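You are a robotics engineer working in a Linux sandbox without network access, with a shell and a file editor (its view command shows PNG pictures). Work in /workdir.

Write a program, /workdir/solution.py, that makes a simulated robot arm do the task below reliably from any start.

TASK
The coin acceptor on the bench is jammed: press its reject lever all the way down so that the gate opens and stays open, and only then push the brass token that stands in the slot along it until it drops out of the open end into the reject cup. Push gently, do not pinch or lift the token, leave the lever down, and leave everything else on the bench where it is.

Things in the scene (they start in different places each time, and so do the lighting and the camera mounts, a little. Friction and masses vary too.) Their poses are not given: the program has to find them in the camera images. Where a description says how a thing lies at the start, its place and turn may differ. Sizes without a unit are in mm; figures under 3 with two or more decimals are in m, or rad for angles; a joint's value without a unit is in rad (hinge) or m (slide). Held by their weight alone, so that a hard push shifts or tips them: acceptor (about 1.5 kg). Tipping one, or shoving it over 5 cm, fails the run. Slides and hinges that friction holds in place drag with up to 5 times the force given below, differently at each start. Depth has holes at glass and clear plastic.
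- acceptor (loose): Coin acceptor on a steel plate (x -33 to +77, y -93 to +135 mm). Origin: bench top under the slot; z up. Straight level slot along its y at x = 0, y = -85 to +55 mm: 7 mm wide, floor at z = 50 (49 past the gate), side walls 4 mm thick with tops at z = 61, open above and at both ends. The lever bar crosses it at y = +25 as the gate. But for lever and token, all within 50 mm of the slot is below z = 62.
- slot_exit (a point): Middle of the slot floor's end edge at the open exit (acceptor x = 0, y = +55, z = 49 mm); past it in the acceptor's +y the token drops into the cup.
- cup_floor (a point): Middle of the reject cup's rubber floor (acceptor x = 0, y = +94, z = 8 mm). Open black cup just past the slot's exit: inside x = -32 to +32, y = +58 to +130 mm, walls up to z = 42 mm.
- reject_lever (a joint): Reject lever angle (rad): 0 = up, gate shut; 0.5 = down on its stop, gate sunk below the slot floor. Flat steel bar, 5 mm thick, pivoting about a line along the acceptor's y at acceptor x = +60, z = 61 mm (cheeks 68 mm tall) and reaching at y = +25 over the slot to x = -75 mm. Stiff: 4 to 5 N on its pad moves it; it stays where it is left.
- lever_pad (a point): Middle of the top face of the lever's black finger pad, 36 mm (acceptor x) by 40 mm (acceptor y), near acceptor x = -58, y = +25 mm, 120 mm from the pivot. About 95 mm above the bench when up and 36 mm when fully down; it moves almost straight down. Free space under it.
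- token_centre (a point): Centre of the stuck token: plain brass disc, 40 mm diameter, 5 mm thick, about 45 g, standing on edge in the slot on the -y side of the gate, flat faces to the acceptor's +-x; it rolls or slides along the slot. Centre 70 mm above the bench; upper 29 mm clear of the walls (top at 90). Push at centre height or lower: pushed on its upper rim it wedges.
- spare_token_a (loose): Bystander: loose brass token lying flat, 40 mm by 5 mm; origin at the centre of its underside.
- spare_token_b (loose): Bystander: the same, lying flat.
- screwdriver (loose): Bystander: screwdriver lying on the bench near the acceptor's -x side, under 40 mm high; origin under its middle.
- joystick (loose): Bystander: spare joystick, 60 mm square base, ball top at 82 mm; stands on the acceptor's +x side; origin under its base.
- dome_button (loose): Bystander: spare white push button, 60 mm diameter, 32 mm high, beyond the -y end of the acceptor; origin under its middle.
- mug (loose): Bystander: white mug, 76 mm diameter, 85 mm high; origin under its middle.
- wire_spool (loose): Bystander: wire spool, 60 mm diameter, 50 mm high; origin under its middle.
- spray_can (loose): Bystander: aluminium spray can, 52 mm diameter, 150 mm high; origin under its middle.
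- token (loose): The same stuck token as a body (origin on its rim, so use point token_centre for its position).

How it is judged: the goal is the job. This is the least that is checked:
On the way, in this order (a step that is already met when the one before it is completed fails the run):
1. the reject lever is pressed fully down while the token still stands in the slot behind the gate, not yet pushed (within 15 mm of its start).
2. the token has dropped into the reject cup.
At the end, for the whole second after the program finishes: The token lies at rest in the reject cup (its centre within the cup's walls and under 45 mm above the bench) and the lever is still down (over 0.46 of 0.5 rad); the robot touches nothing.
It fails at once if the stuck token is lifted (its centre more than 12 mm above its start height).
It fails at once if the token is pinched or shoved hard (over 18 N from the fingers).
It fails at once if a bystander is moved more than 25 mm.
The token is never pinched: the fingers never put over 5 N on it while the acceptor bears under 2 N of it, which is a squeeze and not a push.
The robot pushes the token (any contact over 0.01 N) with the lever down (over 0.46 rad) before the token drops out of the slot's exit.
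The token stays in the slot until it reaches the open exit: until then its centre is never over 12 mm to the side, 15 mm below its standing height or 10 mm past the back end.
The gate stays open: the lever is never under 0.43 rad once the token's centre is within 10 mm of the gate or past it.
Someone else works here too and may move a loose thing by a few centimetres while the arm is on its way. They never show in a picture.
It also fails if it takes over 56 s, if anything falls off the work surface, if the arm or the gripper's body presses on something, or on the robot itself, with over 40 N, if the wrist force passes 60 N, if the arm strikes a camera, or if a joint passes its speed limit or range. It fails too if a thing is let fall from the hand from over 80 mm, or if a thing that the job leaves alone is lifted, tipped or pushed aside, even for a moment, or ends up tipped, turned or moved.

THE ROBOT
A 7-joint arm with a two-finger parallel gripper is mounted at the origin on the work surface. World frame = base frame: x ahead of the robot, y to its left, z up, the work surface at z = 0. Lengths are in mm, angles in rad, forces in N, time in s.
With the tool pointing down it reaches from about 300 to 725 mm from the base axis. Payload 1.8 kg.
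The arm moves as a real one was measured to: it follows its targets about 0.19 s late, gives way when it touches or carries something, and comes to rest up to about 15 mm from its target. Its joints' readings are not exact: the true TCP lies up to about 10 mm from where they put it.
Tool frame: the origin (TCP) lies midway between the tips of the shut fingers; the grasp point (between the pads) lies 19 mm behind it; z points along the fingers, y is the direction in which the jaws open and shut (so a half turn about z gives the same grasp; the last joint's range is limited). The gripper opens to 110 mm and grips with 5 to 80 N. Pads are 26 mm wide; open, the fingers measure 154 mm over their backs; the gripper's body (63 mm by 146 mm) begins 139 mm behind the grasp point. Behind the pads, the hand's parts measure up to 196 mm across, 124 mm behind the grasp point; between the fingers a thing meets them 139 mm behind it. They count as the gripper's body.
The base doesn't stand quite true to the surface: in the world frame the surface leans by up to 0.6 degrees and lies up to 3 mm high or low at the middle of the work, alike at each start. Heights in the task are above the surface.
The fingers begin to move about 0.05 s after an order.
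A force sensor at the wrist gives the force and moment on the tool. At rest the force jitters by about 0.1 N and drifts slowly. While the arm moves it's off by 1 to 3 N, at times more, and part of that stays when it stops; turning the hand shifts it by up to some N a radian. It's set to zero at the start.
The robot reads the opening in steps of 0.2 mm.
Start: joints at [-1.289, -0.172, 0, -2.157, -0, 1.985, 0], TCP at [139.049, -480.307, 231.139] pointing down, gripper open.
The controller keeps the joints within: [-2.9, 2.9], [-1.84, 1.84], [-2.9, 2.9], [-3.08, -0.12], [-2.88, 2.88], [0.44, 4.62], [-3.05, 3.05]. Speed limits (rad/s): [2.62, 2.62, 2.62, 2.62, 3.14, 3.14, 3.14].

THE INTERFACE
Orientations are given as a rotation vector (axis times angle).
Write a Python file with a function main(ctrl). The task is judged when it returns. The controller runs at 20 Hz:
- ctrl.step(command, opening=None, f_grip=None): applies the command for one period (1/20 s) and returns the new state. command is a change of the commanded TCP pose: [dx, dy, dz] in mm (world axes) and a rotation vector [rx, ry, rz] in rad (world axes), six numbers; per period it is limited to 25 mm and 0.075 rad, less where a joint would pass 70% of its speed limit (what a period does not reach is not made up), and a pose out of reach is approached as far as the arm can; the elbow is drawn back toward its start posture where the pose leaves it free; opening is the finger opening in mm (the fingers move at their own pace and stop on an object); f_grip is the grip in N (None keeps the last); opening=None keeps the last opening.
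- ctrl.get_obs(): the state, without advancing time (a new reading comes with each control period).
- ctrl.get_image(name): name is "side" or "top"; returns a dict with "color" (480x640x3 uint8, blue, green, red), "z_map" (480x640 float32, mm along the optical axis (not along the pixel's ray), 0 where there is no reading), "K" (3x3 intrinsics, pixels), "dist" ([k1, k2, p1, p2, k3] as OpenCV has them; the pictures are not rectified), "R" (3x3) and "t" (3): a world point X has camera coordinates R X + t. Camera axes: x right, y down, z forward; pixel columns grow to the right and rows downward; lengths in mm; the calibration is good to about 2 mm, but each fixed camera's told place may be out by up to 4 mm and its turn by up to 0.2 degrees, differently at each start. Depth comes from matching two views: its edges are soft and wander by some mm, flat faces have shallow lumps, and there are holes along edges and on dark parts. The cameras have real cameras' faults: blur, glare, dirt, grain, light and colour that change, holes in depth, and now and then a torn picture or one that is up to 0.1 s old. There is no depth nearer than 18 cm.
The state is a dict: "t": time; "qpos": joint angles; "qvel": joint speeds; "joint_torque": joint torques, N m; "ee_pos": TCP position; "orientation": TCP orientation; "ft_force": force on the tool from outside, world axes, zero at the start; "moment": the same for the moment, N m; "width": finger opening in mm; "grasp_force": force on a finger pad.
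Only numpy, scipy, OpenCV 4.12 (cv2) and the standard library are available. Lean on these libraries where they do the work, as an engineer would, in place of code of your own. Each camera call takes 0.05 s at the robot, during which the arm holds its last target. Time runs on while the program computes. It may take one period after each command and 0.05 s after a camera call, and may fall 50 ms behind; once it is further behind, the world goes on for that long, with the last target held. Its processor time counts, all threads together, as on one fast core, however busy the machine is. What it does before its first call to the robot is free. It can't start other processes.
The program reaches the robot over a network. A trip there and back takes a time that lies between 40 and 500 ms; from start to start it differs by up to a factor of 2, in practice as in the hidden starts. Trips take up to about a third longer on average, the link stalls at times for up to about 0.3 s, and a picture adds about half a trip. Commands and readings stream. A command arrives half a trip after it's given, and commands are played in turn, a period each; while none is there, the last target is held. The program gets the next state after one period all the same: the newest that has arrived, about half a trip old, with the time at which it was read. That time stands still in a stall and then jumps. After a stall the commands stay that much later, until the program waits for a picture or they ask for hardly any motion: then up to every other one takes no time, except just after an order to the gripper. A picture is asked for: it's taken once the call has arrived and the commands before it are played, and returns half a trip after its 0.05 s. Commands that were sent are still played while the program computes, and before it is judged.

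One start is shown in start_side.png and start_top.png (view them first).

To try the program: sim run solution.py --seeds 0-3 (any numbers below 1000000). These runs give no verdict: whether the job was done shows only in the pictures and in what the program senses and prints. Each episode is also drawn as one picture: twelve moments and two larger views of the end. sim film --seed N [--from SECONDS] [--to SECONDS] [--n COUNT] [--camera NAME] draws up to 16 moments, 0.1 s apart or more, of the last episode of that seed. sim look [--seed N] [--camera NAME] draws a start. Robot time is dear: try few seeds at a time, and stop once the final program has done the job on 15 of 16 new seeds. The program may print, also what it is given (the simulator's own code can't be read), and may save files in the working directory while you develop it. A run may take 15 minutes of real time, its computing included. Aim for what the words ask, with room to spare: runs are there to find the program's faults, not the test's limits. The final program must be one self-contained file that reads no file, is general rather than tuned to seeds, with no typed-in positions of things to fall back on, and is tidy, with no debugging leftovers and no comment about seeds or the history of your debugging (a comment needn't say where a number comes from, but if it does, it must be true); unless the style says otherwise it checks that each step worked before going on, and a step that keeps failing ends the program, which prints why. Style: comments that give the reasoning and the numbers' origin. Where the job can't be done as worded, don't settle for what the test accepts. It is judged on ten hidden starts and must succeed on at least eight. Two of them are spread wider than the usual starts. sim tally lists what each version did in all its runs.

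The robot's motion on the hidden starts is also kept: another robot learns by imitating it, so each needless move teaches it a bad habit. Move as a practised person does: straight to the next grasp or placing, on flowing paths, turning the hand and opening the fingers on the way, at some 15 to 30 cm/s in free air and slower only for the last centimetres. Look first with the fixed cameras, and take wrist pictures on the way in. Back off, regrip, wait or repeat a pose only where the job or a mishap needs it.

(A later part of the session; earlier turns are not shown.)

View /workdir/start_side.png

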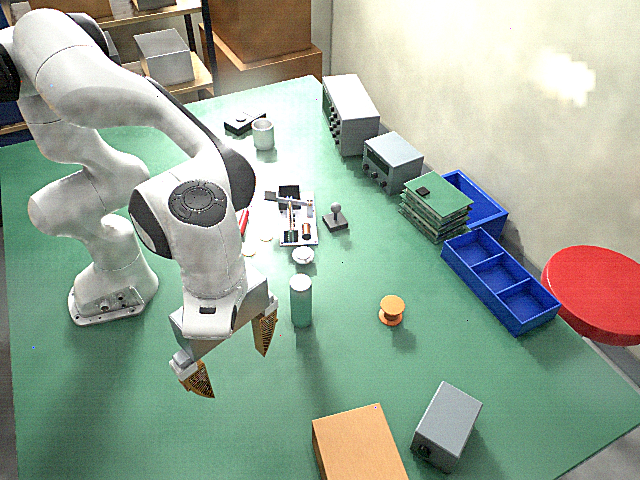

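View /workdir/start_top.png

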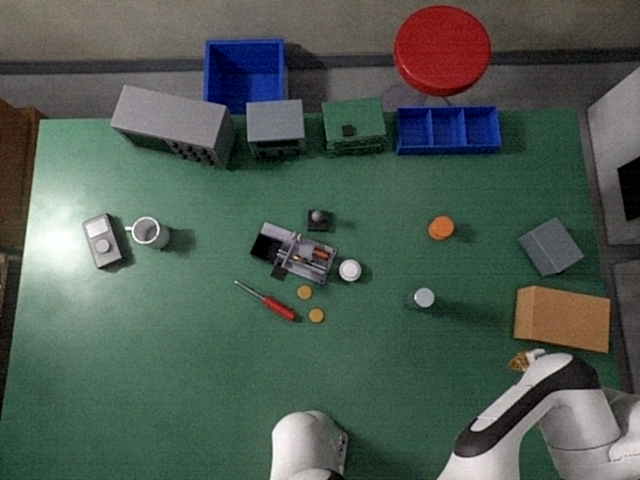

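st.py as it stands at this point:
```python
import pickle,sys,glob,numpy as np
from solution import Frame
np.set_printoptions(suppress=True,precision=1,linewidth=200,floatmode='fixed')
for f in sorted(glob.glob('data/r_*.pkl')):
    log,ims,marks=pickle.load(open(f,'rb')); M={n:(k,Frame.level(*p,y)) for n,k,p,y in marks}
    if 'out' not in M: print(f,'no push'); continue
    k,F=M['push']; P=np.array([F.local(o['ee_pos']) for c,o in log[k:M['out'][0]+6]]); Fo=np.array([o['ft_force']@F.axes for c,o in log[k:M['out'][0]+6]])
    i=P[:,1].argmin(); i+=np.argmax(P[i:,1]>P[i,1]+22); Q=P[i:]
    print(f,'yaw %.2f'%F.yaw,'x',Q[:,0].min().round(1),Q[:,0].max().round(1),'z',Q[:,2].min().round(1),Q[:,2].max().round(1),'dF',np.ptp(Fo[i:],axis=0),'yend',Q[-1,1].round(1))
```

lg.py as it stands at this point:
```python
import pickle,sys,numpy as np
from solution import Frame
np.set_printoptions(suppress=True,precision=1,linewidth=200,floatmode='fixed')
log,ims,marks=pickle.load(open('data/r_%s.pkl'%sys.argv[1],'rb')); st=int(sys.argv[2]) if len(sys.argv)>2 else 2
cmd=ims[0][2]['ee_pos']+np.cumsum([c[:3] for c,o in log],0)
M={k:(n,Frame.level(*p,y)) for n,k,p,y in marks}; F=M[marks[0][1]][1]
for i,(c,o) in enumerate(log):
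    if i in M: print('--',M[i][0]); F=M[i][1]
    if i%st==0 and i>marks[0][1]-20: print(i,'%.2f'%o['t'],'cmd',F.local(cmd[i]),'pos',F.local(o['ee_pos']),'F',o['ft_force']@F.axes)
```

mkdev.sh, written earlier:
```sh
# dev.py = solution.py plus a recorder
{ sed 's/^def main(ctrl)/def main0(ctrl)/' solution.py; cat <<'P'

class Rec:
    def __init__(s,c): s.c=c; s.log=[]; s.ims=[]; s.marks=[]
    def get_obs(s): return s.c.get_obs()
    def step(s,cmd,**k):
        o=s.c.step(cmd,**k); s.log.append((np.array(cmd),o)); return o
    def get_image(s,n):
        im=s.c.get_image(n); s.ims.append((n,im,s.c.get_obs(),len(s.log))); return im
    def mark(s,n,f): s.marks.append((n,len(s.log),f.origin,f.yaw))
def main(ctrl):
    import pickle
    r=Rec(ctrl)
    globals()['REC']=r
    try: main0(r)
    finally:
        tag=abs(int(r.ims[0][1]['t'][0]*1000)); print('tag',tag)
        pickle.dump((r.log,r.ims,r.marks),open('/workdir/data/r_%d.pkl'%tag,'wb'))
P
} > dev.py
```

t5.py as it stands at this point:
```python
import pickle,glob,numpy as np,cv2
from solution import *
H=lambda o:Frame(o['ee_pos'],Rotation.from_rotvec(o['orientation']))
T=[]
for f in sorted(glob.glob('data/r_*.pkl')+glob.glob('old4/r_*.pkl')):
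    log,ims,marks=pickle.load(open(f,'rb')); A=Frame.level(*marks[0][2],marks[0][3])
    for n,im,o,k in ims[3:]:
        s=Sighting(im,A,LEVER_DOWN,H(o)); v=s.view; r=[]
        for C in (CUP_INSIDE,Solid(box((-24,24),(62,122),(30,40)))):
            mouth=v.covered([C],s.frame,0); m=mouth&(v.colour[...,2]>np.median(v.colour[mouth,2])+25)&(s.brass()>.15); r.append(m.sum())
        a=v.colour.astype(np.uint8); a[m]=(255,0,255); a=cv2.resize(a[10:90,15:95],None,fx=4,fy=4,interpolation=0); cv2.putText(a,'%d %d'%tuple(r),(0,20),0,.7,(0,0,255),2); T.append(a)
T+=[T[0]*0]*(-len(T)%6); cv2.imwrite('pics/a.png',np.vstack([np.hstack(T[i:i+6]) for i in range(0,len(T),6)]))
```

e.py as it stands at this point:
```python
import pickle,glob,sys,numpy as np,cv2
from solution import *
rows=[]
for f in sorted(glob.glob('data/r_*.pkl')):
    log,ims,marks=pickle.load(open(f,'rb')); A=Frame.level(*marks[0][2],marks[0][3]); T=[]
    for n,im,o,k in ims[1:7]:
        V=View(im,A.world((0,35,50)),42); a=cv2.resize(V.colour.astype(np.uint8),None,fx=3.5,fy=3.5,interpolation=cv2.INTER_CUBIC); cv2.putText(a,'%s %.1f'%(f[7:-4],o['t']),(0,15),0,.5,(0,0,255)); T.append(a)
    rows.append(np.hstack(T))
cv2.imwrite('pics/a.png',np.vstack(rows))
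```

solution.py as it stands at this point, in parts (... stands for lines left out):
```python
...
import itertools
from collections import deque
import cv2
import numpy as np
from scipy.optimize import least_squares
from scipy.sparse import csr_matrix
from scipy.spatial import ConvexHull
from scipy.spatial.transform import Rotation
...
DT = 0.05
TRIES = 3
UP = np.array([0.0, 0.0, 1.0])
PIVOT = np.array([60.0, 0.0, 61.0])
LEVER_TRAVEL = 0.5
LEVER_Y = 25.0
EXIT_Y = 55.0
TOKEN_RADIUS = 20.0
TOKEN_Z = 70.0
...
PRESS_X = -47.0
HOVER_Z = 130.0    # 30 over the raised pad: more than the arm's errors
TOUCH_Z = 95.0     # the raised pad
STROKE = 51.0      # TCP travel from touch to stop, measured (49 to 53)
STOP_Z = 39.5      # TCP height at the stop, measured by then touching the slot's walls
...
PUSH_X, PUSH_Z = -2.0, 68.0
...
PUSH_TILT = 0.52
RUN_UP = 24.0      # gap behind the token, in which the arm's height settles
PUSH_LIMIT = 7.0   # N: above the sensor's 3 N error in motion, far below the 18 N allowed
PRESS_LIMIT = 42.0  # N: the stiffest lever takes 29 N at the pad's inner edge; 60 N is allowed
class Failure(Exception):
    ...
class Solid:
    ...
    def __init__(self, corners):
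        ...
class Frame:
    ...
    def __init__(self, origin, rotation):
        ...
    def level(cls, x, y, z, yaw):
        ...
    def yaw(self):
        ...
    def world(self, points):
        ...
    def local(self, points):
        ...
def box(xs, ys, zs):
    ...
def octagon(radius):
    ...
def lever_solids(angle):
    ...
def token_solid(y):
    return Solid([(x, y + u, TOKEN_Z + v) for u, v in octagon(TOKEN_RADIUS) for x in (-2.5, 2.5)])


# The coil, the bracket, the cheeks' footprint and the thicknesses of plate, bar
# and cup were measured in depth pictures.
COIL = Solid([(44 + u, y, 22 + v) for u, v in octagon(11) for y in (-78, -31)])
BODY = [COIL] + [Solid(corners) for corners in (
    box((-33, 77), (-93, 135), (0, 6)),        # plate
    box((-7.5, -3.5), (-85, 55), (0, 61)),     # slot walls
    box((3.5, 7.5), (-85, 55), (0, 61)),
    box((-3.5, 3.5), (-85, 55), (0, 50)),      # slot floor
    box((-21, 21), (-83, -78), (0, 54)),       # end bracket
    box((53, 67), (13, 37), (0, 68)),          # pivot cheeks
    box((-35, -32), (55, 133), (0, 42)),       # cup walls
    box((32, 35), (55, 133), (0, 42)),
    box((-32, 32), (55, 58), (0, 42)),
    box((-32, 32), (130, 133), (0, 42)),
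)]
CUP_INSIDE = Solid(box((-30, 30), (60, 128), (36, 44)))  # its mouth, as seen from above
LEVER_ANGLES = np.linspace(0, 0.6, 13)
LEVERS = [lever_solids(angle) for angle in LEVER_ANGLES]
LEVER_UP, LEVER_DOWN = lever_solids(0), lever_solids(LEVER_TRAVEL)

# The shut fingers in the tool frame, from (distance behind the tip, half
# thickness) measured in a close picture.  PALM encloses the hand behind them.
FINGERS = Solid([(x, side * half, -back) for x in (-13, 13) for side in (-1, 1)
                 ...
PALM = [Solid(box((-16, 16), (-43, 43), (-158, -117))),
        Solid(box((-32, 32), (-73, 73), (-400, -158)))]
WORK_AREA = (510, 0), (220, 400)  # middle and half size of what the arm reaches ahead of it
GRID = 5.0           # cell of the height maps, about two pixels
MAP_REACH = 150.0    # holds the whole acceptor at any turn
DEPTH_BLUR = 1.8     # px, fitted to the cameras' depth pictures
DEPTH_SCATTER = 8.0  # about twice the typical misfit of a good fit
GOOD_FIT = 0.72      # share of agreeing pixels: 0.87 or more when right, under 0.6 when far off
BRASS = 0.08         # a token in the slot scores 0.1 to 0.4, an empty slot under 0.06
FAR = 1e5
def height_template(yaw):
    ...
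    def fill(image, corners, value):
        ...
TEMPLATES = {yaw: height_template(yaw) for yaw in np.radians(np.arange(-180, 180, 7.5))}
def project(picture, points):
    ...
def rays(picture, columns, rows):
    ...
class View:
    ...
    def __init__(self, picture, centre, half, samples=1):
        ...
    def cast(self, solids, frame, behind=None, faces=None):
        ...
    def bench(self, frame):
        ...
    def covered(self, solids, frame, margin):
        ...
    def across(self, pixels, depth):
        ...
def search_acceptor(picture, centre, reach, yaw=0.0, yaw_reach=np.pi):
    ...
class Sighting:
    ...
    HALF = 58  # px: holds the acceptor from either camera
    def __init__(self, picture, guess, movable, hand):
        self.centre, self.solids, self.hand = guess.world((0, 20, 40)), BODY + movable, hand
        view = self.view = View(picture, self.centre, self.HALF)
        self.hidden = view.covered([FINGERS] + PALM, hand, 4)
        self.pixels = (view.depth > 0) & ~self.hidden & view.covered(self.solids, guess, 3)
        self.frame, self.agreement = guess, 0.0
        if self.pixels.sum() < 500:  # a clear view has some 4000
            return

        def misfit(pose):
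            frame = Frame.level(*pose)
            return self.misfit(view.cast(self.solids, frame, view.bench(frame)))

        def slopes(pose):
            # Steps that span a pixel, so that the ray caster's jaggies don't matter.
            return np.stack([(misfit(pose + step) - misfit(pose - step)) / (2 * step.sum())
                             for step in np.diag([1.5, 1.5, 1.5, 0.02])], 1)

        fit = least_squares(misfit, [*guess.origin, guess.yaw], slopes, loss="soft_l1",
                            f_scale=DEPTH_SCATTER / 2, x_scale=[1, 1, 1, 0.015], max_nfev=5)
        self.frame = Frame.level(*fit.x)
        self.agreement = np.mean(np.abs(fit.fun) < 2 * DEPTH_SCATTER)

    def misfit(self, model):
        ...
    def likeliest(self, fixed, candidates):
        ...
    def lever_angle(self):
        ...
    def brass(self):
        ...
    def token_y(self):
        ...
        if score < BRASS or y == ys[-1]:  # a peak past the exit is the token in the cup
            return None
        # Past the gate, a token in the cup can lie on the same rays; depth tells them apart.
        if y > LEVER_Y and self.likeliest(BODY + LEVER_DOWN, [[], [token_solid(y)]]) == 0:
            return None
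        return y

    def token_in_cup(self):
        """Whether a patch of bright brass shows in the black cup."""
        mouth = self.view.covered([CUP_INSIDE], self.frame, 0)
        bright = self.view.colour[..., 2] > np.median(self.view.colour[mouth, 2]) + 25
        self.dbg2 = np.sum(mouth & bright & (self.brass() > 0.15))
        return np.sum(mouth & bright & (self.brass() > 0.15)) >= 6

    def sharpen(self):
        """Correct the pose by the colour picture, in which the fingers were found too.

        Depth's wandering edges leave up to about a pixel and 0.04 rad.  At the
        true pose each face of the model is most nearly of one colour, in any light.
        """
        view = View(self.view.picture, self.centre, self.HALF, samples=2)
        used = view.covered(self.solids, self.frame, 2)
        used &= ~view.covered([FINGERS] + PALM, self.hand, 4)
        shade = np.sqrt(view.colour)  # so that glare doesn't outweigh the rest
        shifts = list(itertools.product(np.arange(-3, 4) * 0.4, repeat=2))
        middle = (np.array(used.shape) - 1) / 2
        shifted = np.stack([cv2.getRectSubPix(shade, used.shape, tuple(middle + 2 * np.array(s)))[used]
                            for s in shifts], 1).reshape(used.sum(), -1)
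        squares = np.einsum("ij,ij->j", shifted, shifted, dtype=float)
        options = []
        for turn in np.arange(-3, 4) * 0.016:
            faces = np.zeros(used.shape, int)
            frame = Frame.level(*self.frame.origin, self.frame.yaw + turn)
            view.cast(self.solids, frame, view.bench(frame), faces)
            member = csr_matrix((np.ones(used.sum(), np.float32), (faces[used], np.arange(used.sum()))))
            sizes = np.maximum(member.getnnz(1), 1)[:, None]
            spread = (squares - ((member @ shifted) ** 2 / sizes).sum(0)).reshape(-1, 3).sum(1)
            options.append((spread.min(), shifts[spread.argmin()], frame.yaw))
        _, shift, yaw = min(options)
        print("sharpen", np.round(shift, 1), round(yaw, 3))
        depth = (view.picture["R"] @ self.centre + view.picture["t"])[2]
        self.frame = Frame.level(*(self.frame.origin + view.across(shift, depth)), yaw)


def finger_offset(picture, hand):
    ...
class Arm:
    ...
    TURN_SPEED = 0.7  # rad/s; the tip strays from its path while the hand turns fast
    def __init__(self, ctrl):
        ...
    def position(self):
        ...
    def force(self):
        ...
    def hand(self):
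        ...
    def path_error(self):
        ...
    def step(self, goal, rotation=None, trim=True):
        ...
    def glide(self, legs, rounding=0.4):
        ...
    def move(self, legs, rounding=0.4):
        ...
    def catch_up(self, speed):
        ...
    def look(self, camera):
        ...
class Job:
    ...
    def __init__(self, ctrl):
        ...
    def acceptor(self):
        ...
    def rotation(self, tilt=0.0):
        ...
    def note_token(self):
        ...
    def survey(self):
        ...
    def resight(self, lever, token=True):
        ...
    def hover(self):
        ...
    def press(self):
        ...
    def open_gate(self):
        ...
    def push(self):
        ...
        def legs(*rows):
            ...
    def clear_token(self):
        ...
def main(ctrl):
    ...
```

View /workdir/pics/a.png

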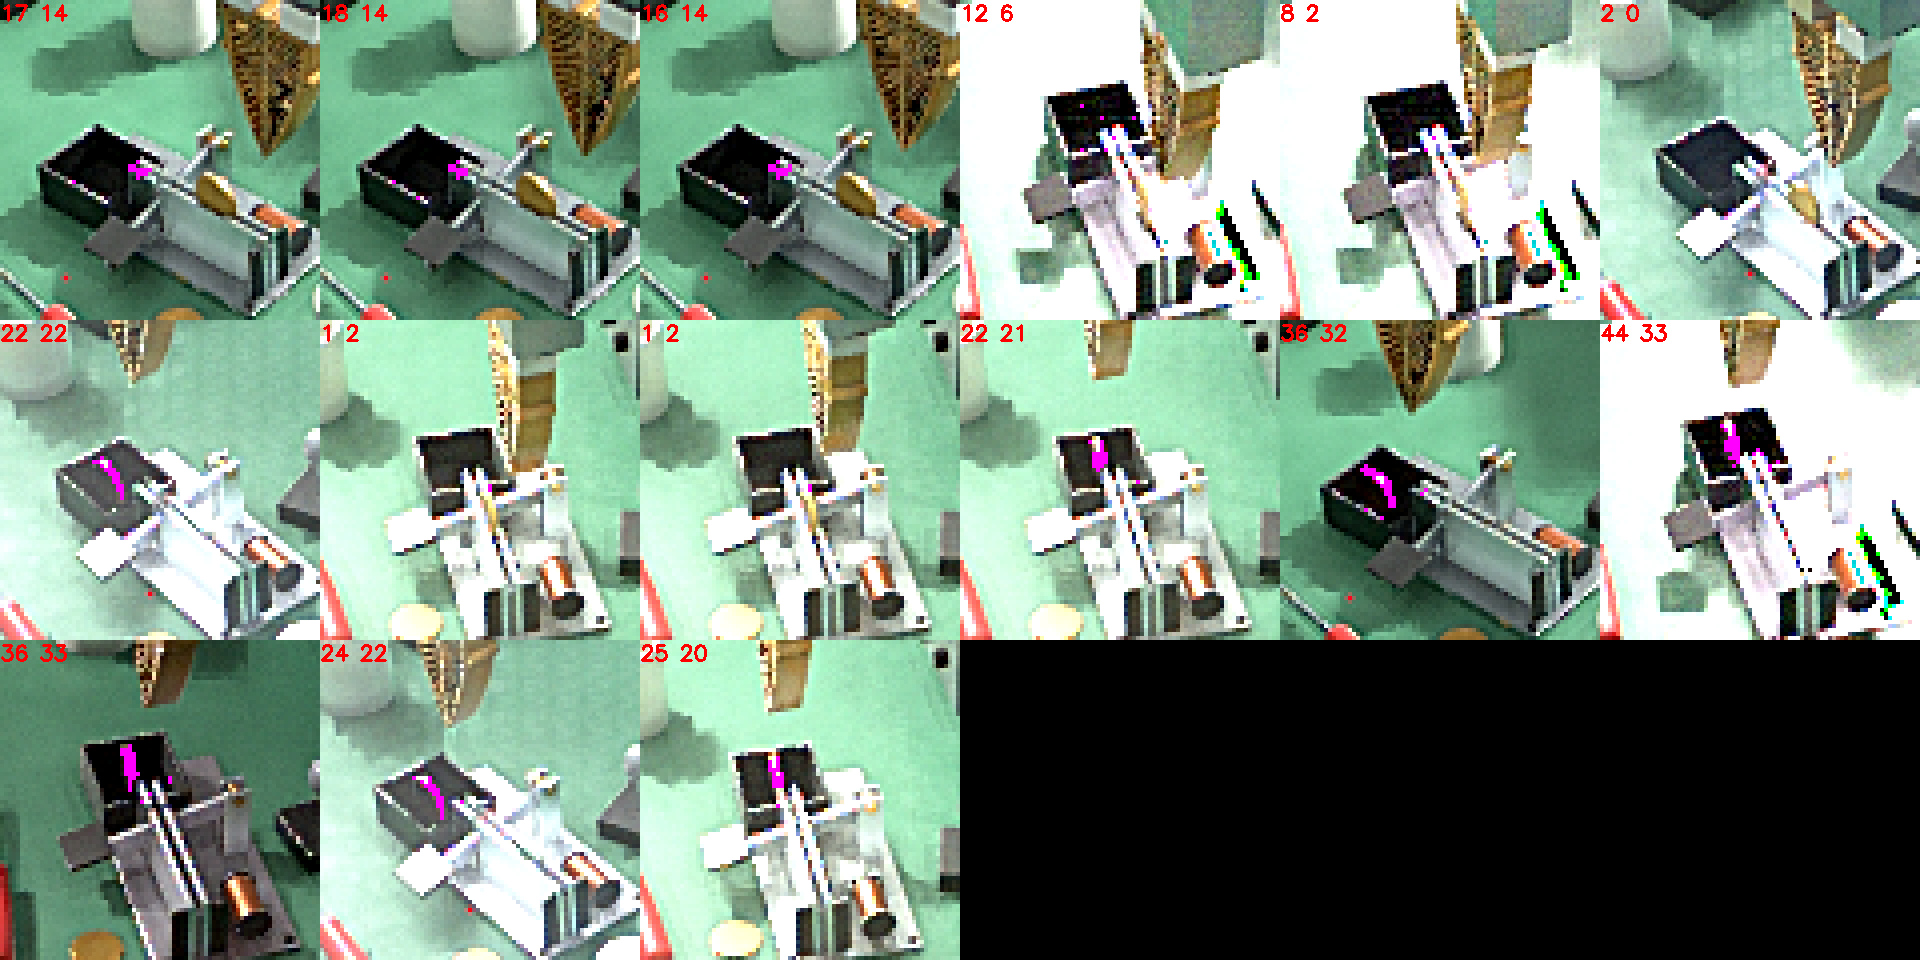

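```bash
cd /workdir; python3 - <<'E'
s=open('solution.py').read()
s=s.replace('''BODY = [COIL] + [Solid(corners) for corners in (
    box((-33, 77), (-93, 135), (0, 6)),        # plate
    box((-7.5, -3.5), (-85, 55), (0, 61)),     # slot walls
    box((3.5, 7.5), (-85, 55), (0, 61)),
''','''WALLS = [Solid(box(xs, (-85, 55), (0, 61))) for xs in ((-7.5, -3.5), (3.5, 7.5))]
BODY = [COIL] + WALLS + [Solid(corners) for corners in (
    box((-33, 77), (-93, 135), (0, 6)),        # plate
''').replace("CUP_INSIDE = Solid(box((-30, 30), (60, 128), (36, 44)))  # its mouth, as seen from above","CUP_MOUTH = Solid(box((-26, 26), (62, 124), (32, 42)))  # clear of the glinting rim")
a=s.index("        mouth = self.view.covered([CUP_INSIDE]"); b=s.index("    def sharpen")
s=s[:a]+'''        view = self.view
        mouth = view.covered([CUP_MOUTH], self.frame, 0) & ~view.covered(WALLS, self.frame, 1)
        red = view.colour[..., 2]
        patch = mouth & (red > np.median(red[mouth]) + 25) & (self.brass() > 0.15)
        self.dbg2 = patch.sum()
        return patch.sum() >= 7  # a token on edge shows some 20 pixels

'''+s[b:]
open('solution.py','w').write(s)
E
sed -i 's/for C in (CUP_INSIDE,.*/for C in (CUP_MOUTH,):/; s/mouth=v.covered(\[C\],s.frame,0)/mouth=v.covered([C],s.frame,0)\&~v.covered(WALLS,s.frame,1)/; s/%d %d/%d/; s/        a=v.colour/        print(r,end="");a=v.colour/' t5.py; python3 t5.py; echo
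mkdir -p old5; mv data/r_* old5; sh mkdev.sh; sim run dev.py --seeds 9-16 | grep -v drawn; python3 st.py
```

```text
[np.int64(1)][np.int64(3)][np.int64(1)][np.int64(8)][np.int64(4)][np.int64(0)][np.int64(23)][np.int64(1)][np.int64(0)][np.int64(22)][np.int64(30)][np.int64(41)][np.int64(35)][np.int64(22)][np.int64(18)]
seed 9: ran (15.68 s, 1.11 s of it while the program computed)
  peaks (forces smoothed over 0.04 s; joint_speed as a share of its limit): {'wrist_N': 20.39, 'joint_speed': 0.36}
  printed:
    top [539.8 -86.2   1.3] 0.272 0.97
    token (np.float64(-6.0), 0.133)
    side [ 5.309e+02 -8.260e+01 -5.000e-01] 0.26 0.97
    contrast 0.085
    offset [-6.61313772  5.78473219  2.27749456]
    token (np.float64(-8.0), 0.145)
    touch 100.5388203396945 stop 45.19678547464821 drag 9.83321695164818 [-3.40068607  1.14405567 15.27076694]
    side [ 5.296e+02 -8.180e+01 -1.000e-01] 0.254 0.97
    lever 0.49999999999999994
    sharpen [0.4 0.4] 0.254
    token (np.float64(-14.0), 0.103)
    offset [-4.0720121  11.43149198 -3.85485822]
    side [531.4 -82.3   0.8] 0.271 0.97
    lever 0.49999999999999994
    token (np.float64(-42.0), 0.019) None True 8
    Done: the lever is down and the token is in the cup.
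    tag 20243
seed 10: ran (31.76 s, 1.68 s of it while the program computed)
  peaks (forces smoothed over 0.04 s; joint_speed as a share of its limit): {'wrist_N': 28.84, 'joint_speed': 0.34}
  printed:
    top [521.5 -85.3   8.7] -0.34 0.99
    token (np.float64(-42.0), 0.173)
    side [520.8 -80.3   3.1] -0.307 0.97
    contrast 0.226
    offset [-4.91382844  5.64591247  2.89259004]
    token (np.float64(-44.0), 0.25)
    touch 96.41800716925812 stop 41.670633443012626 drag 9.875066985189191 [-4.52084139  1.70532549 17.64559791]
    side [520.1 -81.    4.3] -0.303 0.98
    lever 0.49999999999999994
    sharpen [0.  0.4] -0.319
    token (np.float64(-46.0), 0.327)
    offset [-4.15658141  7.37713919  1.04896721]
    side [521.1 -80.4   4. ] -0.313 0.97
    lever 0.49999999999999994
    token (np.float64(-46.0), 0.089) -46.0 True 35
    sharpen [-0.4  0.4] -0.313
    side [521.4 -81.1   3.8] -0.307 0.97
    lever 0.5499999999999999
    token (np.float64(-76.0), 0.106) -76.0 True 29
    sharpen [-0.4  0.4] -0.323
    side [521.1 -81.    2.8] -0.298 0.98
    lever 0.5499999999999999
    token (np.float64(-76.0), 0.134) -76.0 True 32
    sharpen [-0.4 -0.4] -0.314
    Stopped: the token has not been seen to reach the cup
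    tag 68108
seed 11: ran (15.27 s, 1.15 s of it while the program computed)
  peaks (forces smoothed over 0.04 s; joint_speed as a share of its limit): {'wrist_N': 23.91, 'joint_speed': 0.39}
  printed:
    top [ 469.3 -122.1    3.9] -0.416 0.97
    token (np.float64(-6.0), 0.131)
    side [ 474.9 -120.9   -1.2] -0.434 0.94
    contrast 0.076
    offset [-2.57201156  4.42259506  3.00816103]
    token (np.float64(-14.0), 0.102)
    touch 100.66372337180732 stop 46.1305944927873 drag 10.390106523170475 [-4.71451095  2.47888127 16.59413919]
    side [ 475.2 -120.    -1.6] -0.442 0.94
    lever 0.49999999999999994
    sharpen [-0.8  0. ] -0.41
    token (np.float64(-14.0), 0.137)
    offset [ 0.07077934 10.8988144  -4.0695324 ]
    side [ 475.4 -118.3   -1.5] -0.448 0.98
    lever 0.49999999999999994
    token (np.float64(-76.0), 0.07) None True 14
    Done: the lever is down and the token is in the cup.
    tag 57789
seed 12: ran (16.37 s, 1.08 s of it while the program computed)
  peaks (forces smoothed over 0.04 s; joint_speed as a share of its limit): {'wrist_N': 21.27, 'joint_speed': 0.37}
  printed:
    top [574.2  70.6   1.4] -0.272 0.96
    token (np.float64(-40.0), 0.115)
    side [567.4  74.2  -1.1] -0.259 0.91
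    contrast 0.269
    offset [-9.9277766   5.30772986  0.15313273]
    token (np.float64(-44.0), 0.309)
    touch 94.37004528641131 stop 43.451546900060286 drag 10.059102329261052 [-4.41996668 -0.14643141 15.68045806]
    side [ 5.698e+02  7.600e+01 -5.000e-01] -0.267 0.91
    lever 0.44999999999999996
    sharpen [0.4 0.8] -0.283
    token (np.float64(-38.0), 0.284)
    offset [-7.37025589 10.9635351  -4.96218696]
    side [571.   74.9  -1.6] -0.272 0.91
    lever 0.49999999999999994
    token (np.float64(12.0), 0.059) None True 19
    Done: the lever is down and the token is in the cup.
    tag 8938
seed 13: ran (29.39 s, 1.42 s of it while the program computed)
  peaks (forces smoothed over 0.04 s; joint_speed as a share of its limit): {'wrist_N': 20.87, 'joint_speed': 0.41}
  printed:
    top [613.2 171.6   7.3] -0.21 0.98
    token (np.float64(-6.0), 0.148)
    side [605.2 164.5   5. ] -0.207 0.93
    contrast 0.221
    offset [-9.45632347  3.28991099 -1.47112546]
    token (np.float64(-10.0), 0.342)
    touch 92.11080405421183 stop 35.687107324257774 drag 9.843403631044358 [-3.48939913  0.73491476 16.35255655]
    side [604.7 165.4   3.5] -0.228 0.92
    lever 0.44999999999999996
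    sharpen [ 0.  -0.4] -0.196
    token (np.float64(-12.0), 0.287)
    offset [-11.19885084  -0.68925292   1.77698445]
    side [604.5 165.5   5.6] -0.229 0.94
    lever 0.49999999999999994
    token (np.float64(-18.0), 0.118) -18.0 True 13
    sharpen [0.  0.4] -0.213
    side [604.7 166.1   4. ] -0.21 0.92
    lever 0.44999999999999996
    token (np.float64(-18.0), 0.106) -18.0 True 13
    sharpen [0.  0.4] -0.21
    side [605.2 165.3   3.4] -0.227 0.91
    lever 0.44999999999999996
    token (np.float64(-16.0), 0.118) -16.0 True 12
    sharpen [-0.4 -0.4] -0.211
    Stopped: the token has not been seen to reach the cup
    tag 38029
seed 14: ran (15.44 s, 0.97 s of it while the program computed)
  peaks (forces smoothed over 0.04 s; joint_speed as a share of its limit): {'wrist_N': 21.66, 'joint_speed': 0.29}
  printed:
    top [517.1  39.4  -6.2] 0.328 0.97
    token (np.float64(-26.0), 0.254)
    side [516.5  37.1  -2.6] 0.318 0.92
    contrast 0.163
    offset [-6.77231631  0.68033478 -2.63127334]
    token (np.float64(-28.0), 0.372)
    touch 94.98728555958506 stop 41.53849042725309 drag 10.397416051146795 [-5.11525311 -0.28269542 16.75190821]
    side [517.   35.3  -2. ] 0.326 0.95
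    lever 0.5499999999999999
    sharpen [-0.4  0. ] 0.326
    token (np.float64(-24.0), 0.399)
    offset [-6.14287532  2.2720455  -4.11627263]
    side [516.8  36.1  -2.2] 0.329 0.94
    lever 0.49999999999999994
    token (np.float64(-74.0), 0.078) None True 21
    Done: the lever is down and the token is in the cup.
    tag 59356
seed 15: ran (31.22 s, 1.43 s of it while the program computed)
  peaks (forces smoothed over 0.04 s; joint_speed as a share of its limit): {'wrist_N': 24.36, 'joint_speed': 0.4}
  printed:
    top [547.4  53.9   0.6] -0.411 0.95
    token (np.float64(-42.0), 0.171)
    side [546.2  51.9  -1.3] -0.421 0.95
    contrast 0.158
    offset [-6.88483193  2.77677218 -0.74325418]
    token (np.float64(-36.0), 0.106)
    touch 98.13628967452142 stop 42.77162823888315 drag 10.66205573065257 [-3.24831544e+00  3.18085243e-03  1.36938852e+01]
    side [546.   50.3  -2. ] -0.419 0.93
    lever 0.5499999999999999
    sharpen [-0.4 -0.4] -0.403
    token (np.float64(-34.0), 0.141)
    offset [-5.45079335  6.14090665 -3.81070398]
    side [547.5  50.7  -1.9] -0.4 0.93
    lever 0.5499999999999999
    token (np.float64(20.0), 0.052) None False 5
    sharpen [-0.8 -0.4] -0.416
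    side [545.2  50.9  -1.3] -0.42 0.95
    lever 0.5499999999999999
    token (np.float64(54.0), 0.053) None False 4
    sharpen [ 0.4 -0.4] -0.42
    side [546.9  50.2  -2. ] -0.415 0.95
    lever 0.49999999999999994
    token (np.float64(22.0), 0.041) None False 4
    sharpen [-0.4 -0.4] -0.415
    Stopped: the token has not been seen to reach the cup
    tag 44042
seed 16: ran (16.03 s, 0.88 s of it while the program computed)
  peaks (forces smoothed over 0.04 s; joint_speed as a share of its limit): {'wrist_N': 20.46, 'joint_speed': 0.3}
  printed:
    top [602.8 -59.4  -2. ] -0.133 0.97
    token (np.float64(-48.0), 0.186)
    side [601.8 -64.8   3.7] -0.118 0.94
    contrast 0.135
    offset [-3.99641423 -0.13034925 -1.84415991]
    token (np.float64(-44.0), 0.318)
    touch 86.8604516905004 stop 37.24914660062976 drag 7.530521140810327 [-4.73839281  0.93665771 14.8615765 ]
    side [604.  -61.8   4.2] -0.148 0.96
    lever 0.49999999999999994
    sharpen [-0.4 -0.4] -0.132
    token (np.float64(-50.0), 0.236)
    offset [-5.80013773 -3.72465351  1.67421437]
    side [603.9 -62.3   4.1] -0.107 0.96
    lever 0.49999999999999994
    token (np.float64(-64.0), 0.016) None True 34
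    Done: the lever is down and the token is in the cup.
    tag 80101
8 run
data/r_20243.pkl yaw 0.25 x -3.1 2.9 z 63.2 70.2 dF [1.7 2.1 1.7] yend 49.1
data/r_38029.pkl yaw -0.21 x -7.1 0.1 z 66.4 70.4 dF [1.7 2.2 1.5] yend 54.4
data/r_44042.pkl yaw -0.42 x -5.7 -1.4 z 66.7 70.2 dF [1.9 1.5 1.6] yend 47.7
data/r_57789.pkl yaw -0.41 x -2.6 3.6 z 62.5 69.5 dF [1.4 1.6 1.5] yend 53.0
data/r_59356.pkl yaw 0.33 x -3.2 3.0 z 62.4 70.0 dF [1.3 1.7 1.4] yend 50.2
data/r_68108.pkl yaw -0.32 x -3.4 2.8 z 63.2 72.5 dF [1.5 1.9 1.8] yend 48.8
data/r_80101.pkl yaw -0.13 x -2.7 5.6 z 62.0 71.5 dF [1.7 1.6 2.1] yend 53.5
data/r_8938.pkl yaw -0.28 x -3.4 -1.1 z 67.4 69.1 dF [1.5 1.4 1.5] yend 50.7
```

```bash
cd /workdir; cat > e.py <<'E'
import pickle,glob,sys,numpy as np,cv2
from solution import *
T=[]
for f in sorted(glob.glob('data/r_*.pkl')):
    log,ims,marks=pickle.load(open(f,'rb')); A=Frame.level(*marks[0][2],marks[0][3])
    for n,im,o,k in (ims[2],ims[3]):
        V=View(im,A.world((0,15,50)),44,5); a=V.colour.astype(np.uint8); cv2.putText(a,'%s %.1f'%(f[7:-4],o['t']),(0,15),0,.5,(0,0,255)); T.append(a)
T+=[T[0]*0]*(-len(T)%4); cv2.imwrite('pics/a.png',np.vstack([np.hstack(T[i:i+4]) for i in range(0,len(T),4)]))
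E
python3 e.py; python3 lg.py 80101 3 | head -50
```

View /workdir/pics/a.png

```text
48 2.92 cmd [-72.0   0.7 152.0] pos [-138.6  -72.6  195.5] F [4.1 2.4 0.5]
51 3.08 cmd [-59.1  18.4 134.6] pos [-113.8  -36.1  185.6] F [1.2 2.8 1.5]
54 3.23 cmd [-52.2  27.9 125.2] pos [-95.1 -11.2 169.0] F [0.1 0.8 0.6]
57 3.37 cmd [-50.3  30.5 122.6] pos [-81.4   7.5 150.5] F [1.1 0.9 1.0]
60 3.52 cmd [-50.2  30.7 122.4] pos [-69.5  25.4 131.3] F [ 2.3  1.8 -0.8]
63 3.67 cmd [-50.2  30.7 122.4] pos [-63.2  34.0 121.7] F [ 1.9  1.8 -0.8]
-- press
66 4.34 cmd [-47.7  29.3 122.3] pos [-57.0  33.5 120.6] F [ 1.6  1.9 -0.0]
69 4.50 cmd [-43.4  25.6 117.9] pos [-57.0  33.5 120.5] F [ 1.6  1.5 -0.4]
72 4.63 cmd [-40.5  23.2 111.4] pos [-56.1  32.5 120.9] F [1.3 1.3 0.2]
75 4.79 cmd [-39.2  22.8 104.3] pos [-53.5  29.3 119.6] F [1.8 1.7 0.5]
78 4.94 cmd [-38.9  23.4  96.5] pos [-50.7  26.4 114.0] F [2.1 1.4 0.3]
81 5.10 cmd [-39.0  23.6  88.8] pos [-48.8  25.6 106.0] F [ 2.1  1.7 -0.1]
84 5.25 cmd [-39.2  23.0  81.4] pos [-47.3  26.6  98.4] F [1.7 1.4 0.3]
87 5.39 cmd [-39.9  21.7  73.9] pos [-45.9  27.6  91.7] F [ 1.7  1.4 -0.6]
90 5.54 cmd [-40.3  21.5  66.3] pos [-45.5  27.6  85.8] F [-0.2  2.6  5.6]
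93 5.70 cmd [-40.3  22.1  57.2] pos [-45.5  27.5  84.7] F [-0.3  2.5  6.5]
96 5.83 cmd [-40.6  22.2  47.0] pos [-45.8  27.5  81.7] F [-1.1  2.1  6.8]
99 6.00 cmd [-41.1  22.2  36.6] pos [-47.3  27.7  72.1] F [-1.3  3.7  6.7]
102 6.15 cmd [-41.7  22.2  27.0] pos [-47.8  27.8  61.5] F [-1.8  2.0  6.8]
105 6.30 cmd [-42.4  22.1  21.2] pos [-47.3  27.8  50.9] F [-1.3  2.0  6.4]
108 6.37 cmd [-42.9  22.1  17.0] pos [-46.8  27.8  46.4] F [-0.1  2.0  6.8]
111 6.60 cmd [-43.3  22.0  13.1] pos [-45.0  27.9  37.3] F [-4.4  1.7 14.0]
114 6.74 cmd [-44.3  21.9   9.3] pos [-45.2  27.8  37.2] F [-3.0  2.3 14.3]
-- unload
117 6.90 cmd [-45.7  20.9  29.1] pos [-45.2  27.8  37.1] F [-3.3  2.1 16.1]
120 7.04 cmd [-45.1  21.3  49.8] pos [-45.2  27.8  36.8] F [-3.9  2.8 19.0]
-- push
123 7.76 cmd [-47.6  12.1  54.7] pos [-44.6  14.7  45.6] F [2.0 1.7 0.1]
126 7.89 cmd [-47.3   8.5  67.7] pos [-44.6  14.8  45.6] F [ 1.9  1.6 -0.0]
129 7.94 cmd [-45.4  -4.4  82.2] pos [-44.6  14.7  45.6] F [ 2.0  1.7 -0.3]
132 8.21 cmd [-41.6 -25.7  89.9] pos [-43.5   9.7  53.2] F [2.4 0.9 0.4]
135 8.36 cmd [-37.5 -48.5  96.3] pos [-43.6   5.4  61.0] F [ 1.8  2.9 -0.1]
138 8.51 cmd [-32.6 -70.1 101.7] pos [-44.1  -3.3  71.7] F [ 1.6  3.7 -0.4]
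141 8.66 cmd [-22.8 -85.4 102.0] pos [-43.5 -28.0  83.1] F [2.6 1.4 0.4]
144 8.81 cmd [ -8.8 -94.3  97.3] pos [-44.6 -55.9  94.2] F [2.4 0.9 0.2]
147 8.82 cmd [  1.6 -99.4  91.2] pos [-44.7 -58.7  95.2] F [2.7 0.5 0.3]
150 9.09 cmd [  4.2 -99.7  84.1] pos [-36.2 -92.3 102.9] F [1.5 2.9 0.8]
153 9.26 cmd [  4.3 -98.5  76.7] pos [ -22.0 -101.4   97.6] F [ 1.6  0.8 -0.7]
156 9.41 cmd [  4.3 -96.6  70.8] pos [  -9.9 -104.8   88.4] F [ 1.8  2.4 -0.4]
159 9.56 cmd [  7.3 -88.3  69.8] pos [  -4.1 -104.6   78.4] F [2.2 2.3 0.2]
162 9.71 cmd [  7.1 -81.9  70.3] pos [  -4.0 -101.5   71.1] F [ 1.5  2.8 -0.5]
165 9.86 cmd [  7.9 -75.7  71.3] pos [ -4.8 -97.2  67.3] F [ 2.1  1.6 -0.9]
168 9.98 cmd [  8.6 -70.2  71.9] pos [ -4.1 -91.4  66.8] F [ 2.0  2.7 -0.6]
171 10.16 cmd [  8.2 -63.1  71.5] pos [ -1.4 -83.5  67.8] F [ 2.2  2.7 -0.2]
174 10.31 cmd [  6.7 -55.1  71.0] pos [  0.6 -78.0  68.6] F [ 1.6  2.0 -0.2]
177 10.45 cmd [  4.8 -46.8  70.4] pos [  2.5 -73.4  69.3] F [1.6 2.5 0.1]
180 10.61 cmd [  2.4 -38.6  69.6] pos [  4.6 -67.3  69.8] F [1.8 1.9 0.3]
183 10.76 cmd [  0.4 -30.2  69.3] pos [  5.6 -59.9  68.2] F [2.6 2.2 0.0]
186 10.91 cmd [ -1.3 -21.9  70.5] pos [  5.3 -51.7  65.2] F [1.5 2.4 0.4]
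```

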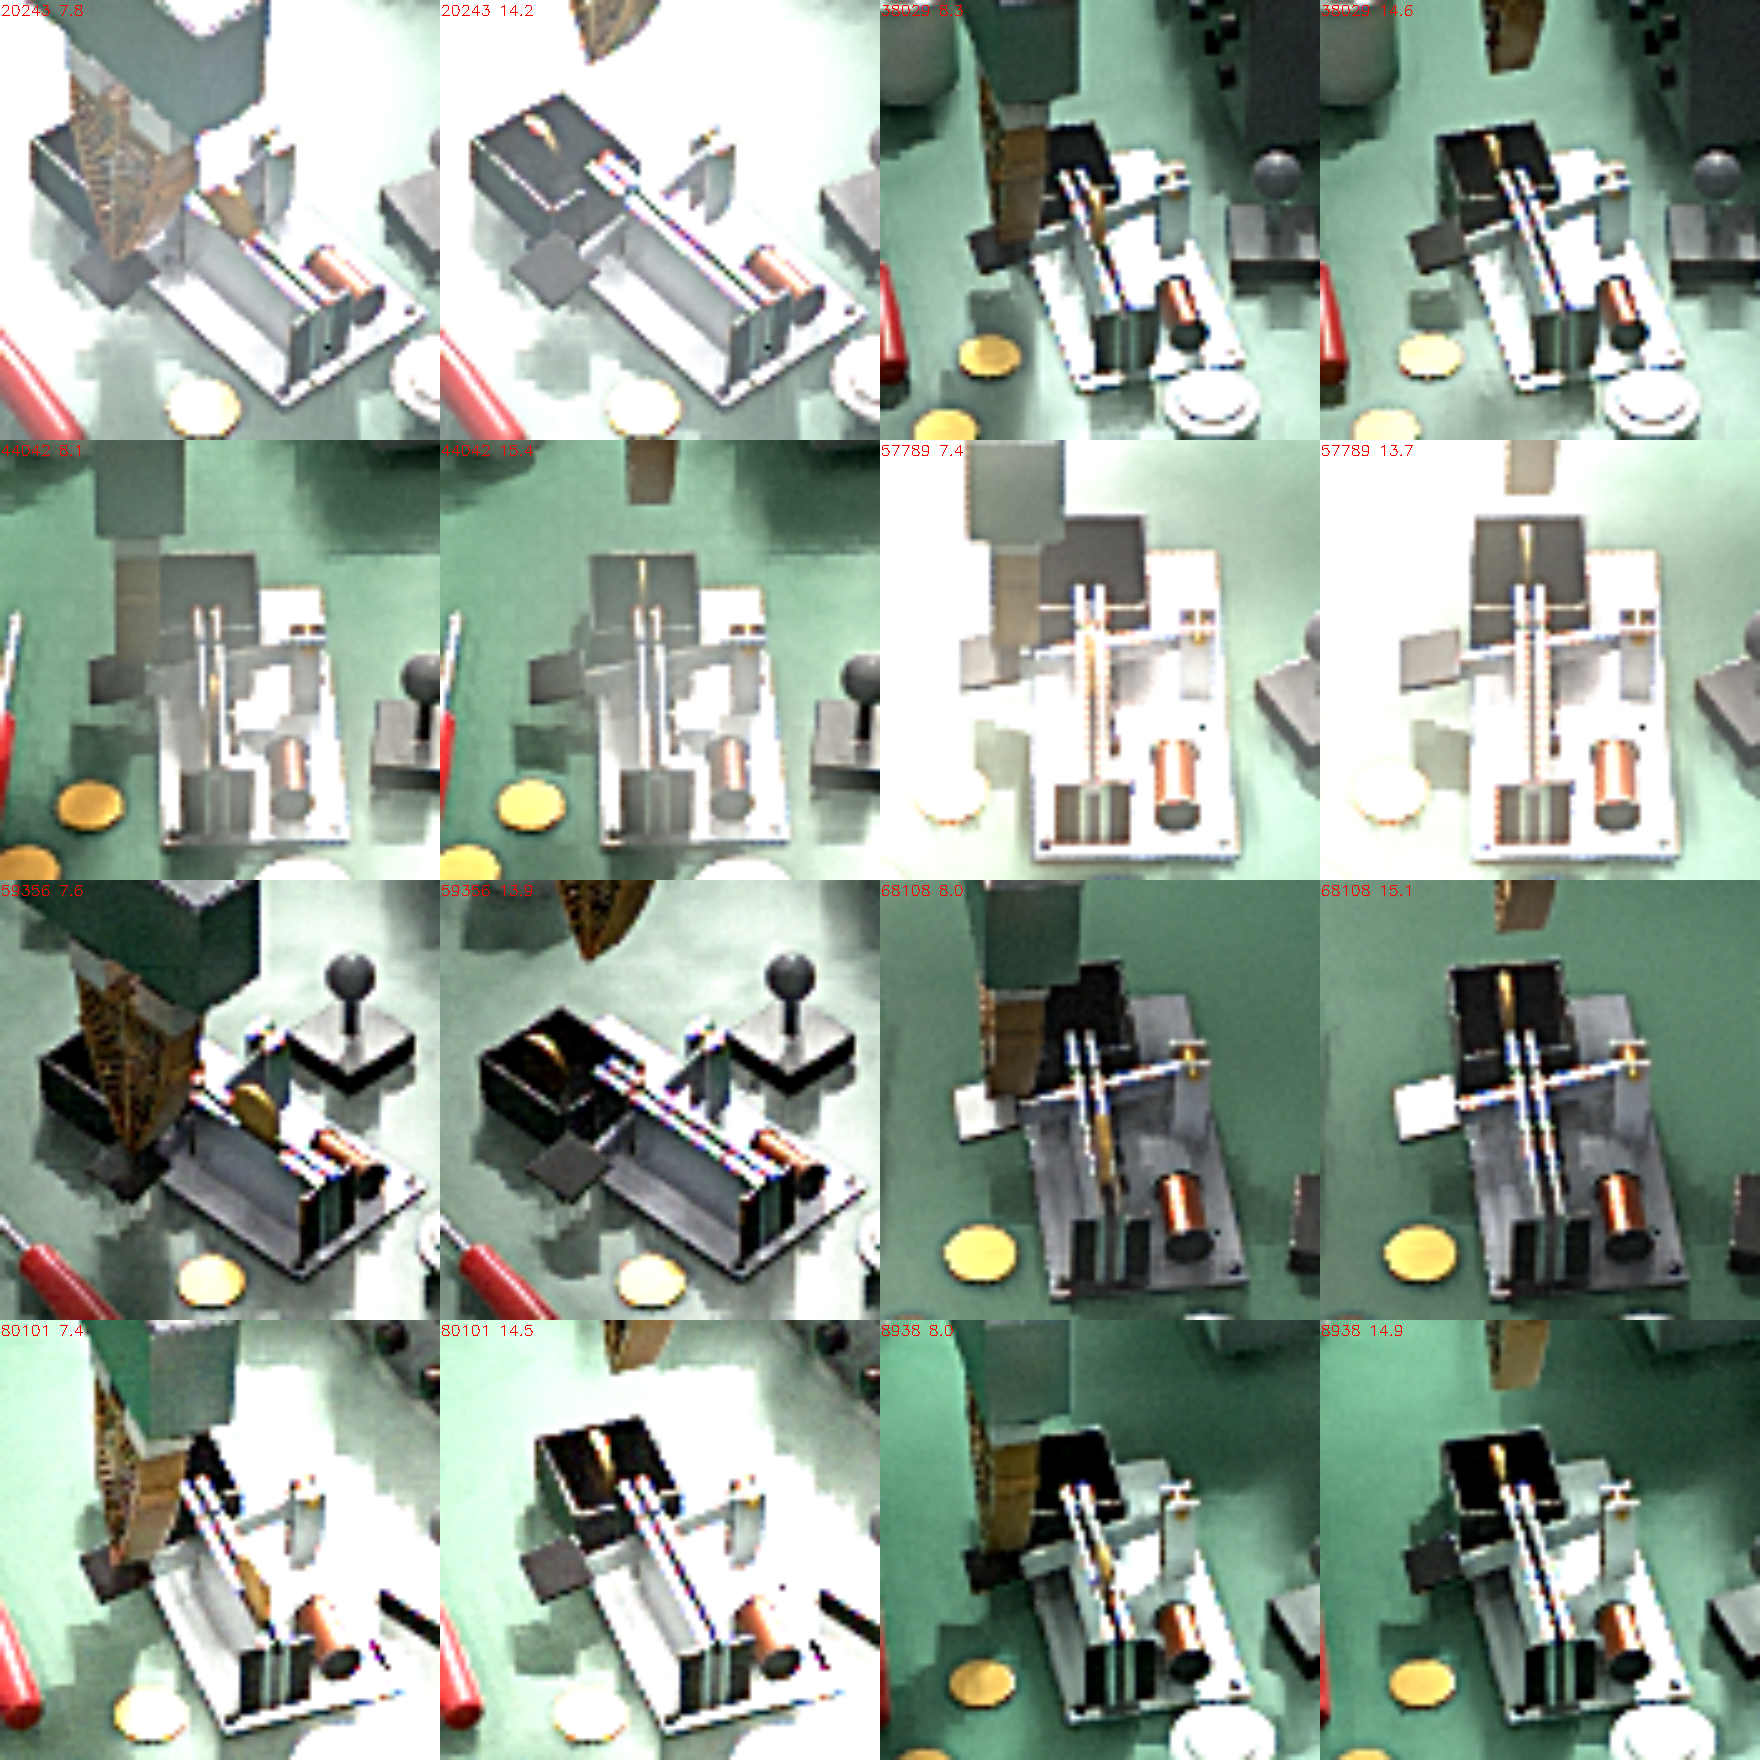

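```bash
cd /workdir; python3 - <<'E'
s=open('solution.py').read()
s=s.replace("CUP_MOUTH = Solid(box((-26, 26), (62, 124), (32, 42)))","CUP_MOUTH = Solid(box((-25, 25), (66, 124), (40, 42)))")
a=s.index("    def token_in_cup"); b=s.index("    def sharpen")
s=s[:a]+'''    def token_in_cup(self):
        """Whether a bright, warm patch shows in the black cup."""
        view = self.view
        mouth = view.covered([CUP_MOUTH], self.frame, 0) & ~view.covered(WALLS, self.frame, 2)
        mouth &= ~self.hidden
        if not mouth.any():
            return False
        blue, _, red = cv2.split(view.colour - np.median(view.colour[mouth], axis=0))
        patches = cv2.connectedComponents(np.uint8(mouth & (red > 20) & (red > blue + 8)))[1]
        self.dbg2 = np.bincount(patches.ravel())[1:].max(initial=0)
        return np.bincount(patches.ravel())[1:].max(initial=0) >= 5

'''+s[b:]
open('solution.py','w').write(s)
E
cat > t6.py <<'E'
import pickle,glob,numpy as np,cv2
from solution import *
H=lambda o:Frame(o['ee_pos'],Rotation.from_rotvec(o['orientation']))
for f in sorted(glob.glob('data/r_*.pkl')+glob.glob('old[245]/r_*.pkl')):
    log,ims,marks=pickle.load(open(f,'rb')); A=Frame.level(*marks[0][2],marks[0][3]); r=[]
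    for i,(n,im,o,k) in enumerate(ims[1:]):
        s=Sighting(im,A,LEVER_DOWN if i else LEVER_UP,H(o)); s.dbg2=-1; s.token_in_cup(); y=s.token_y(); r.append('%d%s'%(s.dbg2,'(y%d %.2f)'%(y,s.dbg[1]) if y and y>25 else ''))
    print(f,r[:2],r[2:])
E
python3 t6.py
```

```text
data/r_20243.pkl ['21', '0'] ['22']
data/r_38029.pkl ['1', '0'] ['10', '14', '14']
data/r_44042.pkl ['0', '0'] ['9', '9', '8']
data/r_57789.pkl ['0', '0'] ['18']
data/r_59356.pkl ['2', '0'] ['23']
data/r_68108.pkl ['0', '0'] ['33', '31', '33']
data/r_80101.pkl ['4', '0'] ['39']
data/r_8938.pkl ['1', '0'] ['17']
old2/r_16950.pkl ['2', '1'] ['3(y52 0.20)', '1(y48 0.25)', '2(y48 0.23)', '4(y50 0.24)']
old2/r_1806.pkl ['7', '0'] ['29', '30', '28', '31']
old2/r_69675.pkl ['27', '-1'] ['35', '34', '35', '32']
old2/r_76727.pkl ['5', '3'] ['19', '20', '18', '19']
old4/r_16950.pkl ['3', '0'] ['29']
old4/r_5076.pkl ['3', '0'] ['39']
old4/r_64668.pkl ['1', '0'] ['33']
old4/r_6701.pkl ['0', '-1'] ['23']
old4/r_80052.pkl ['0', '0'] ['17']
old5/r_16950.pkl ['2', '0'] ['0', '0', '0']
old5/r_5076.pkl ['2', '2'] ['3', '4']
old5/r_6701.pkl ['0', '-1'] ['1', '26']
old5/r_80052.pkl ['1', '0'] ['1', '1', '22']
```

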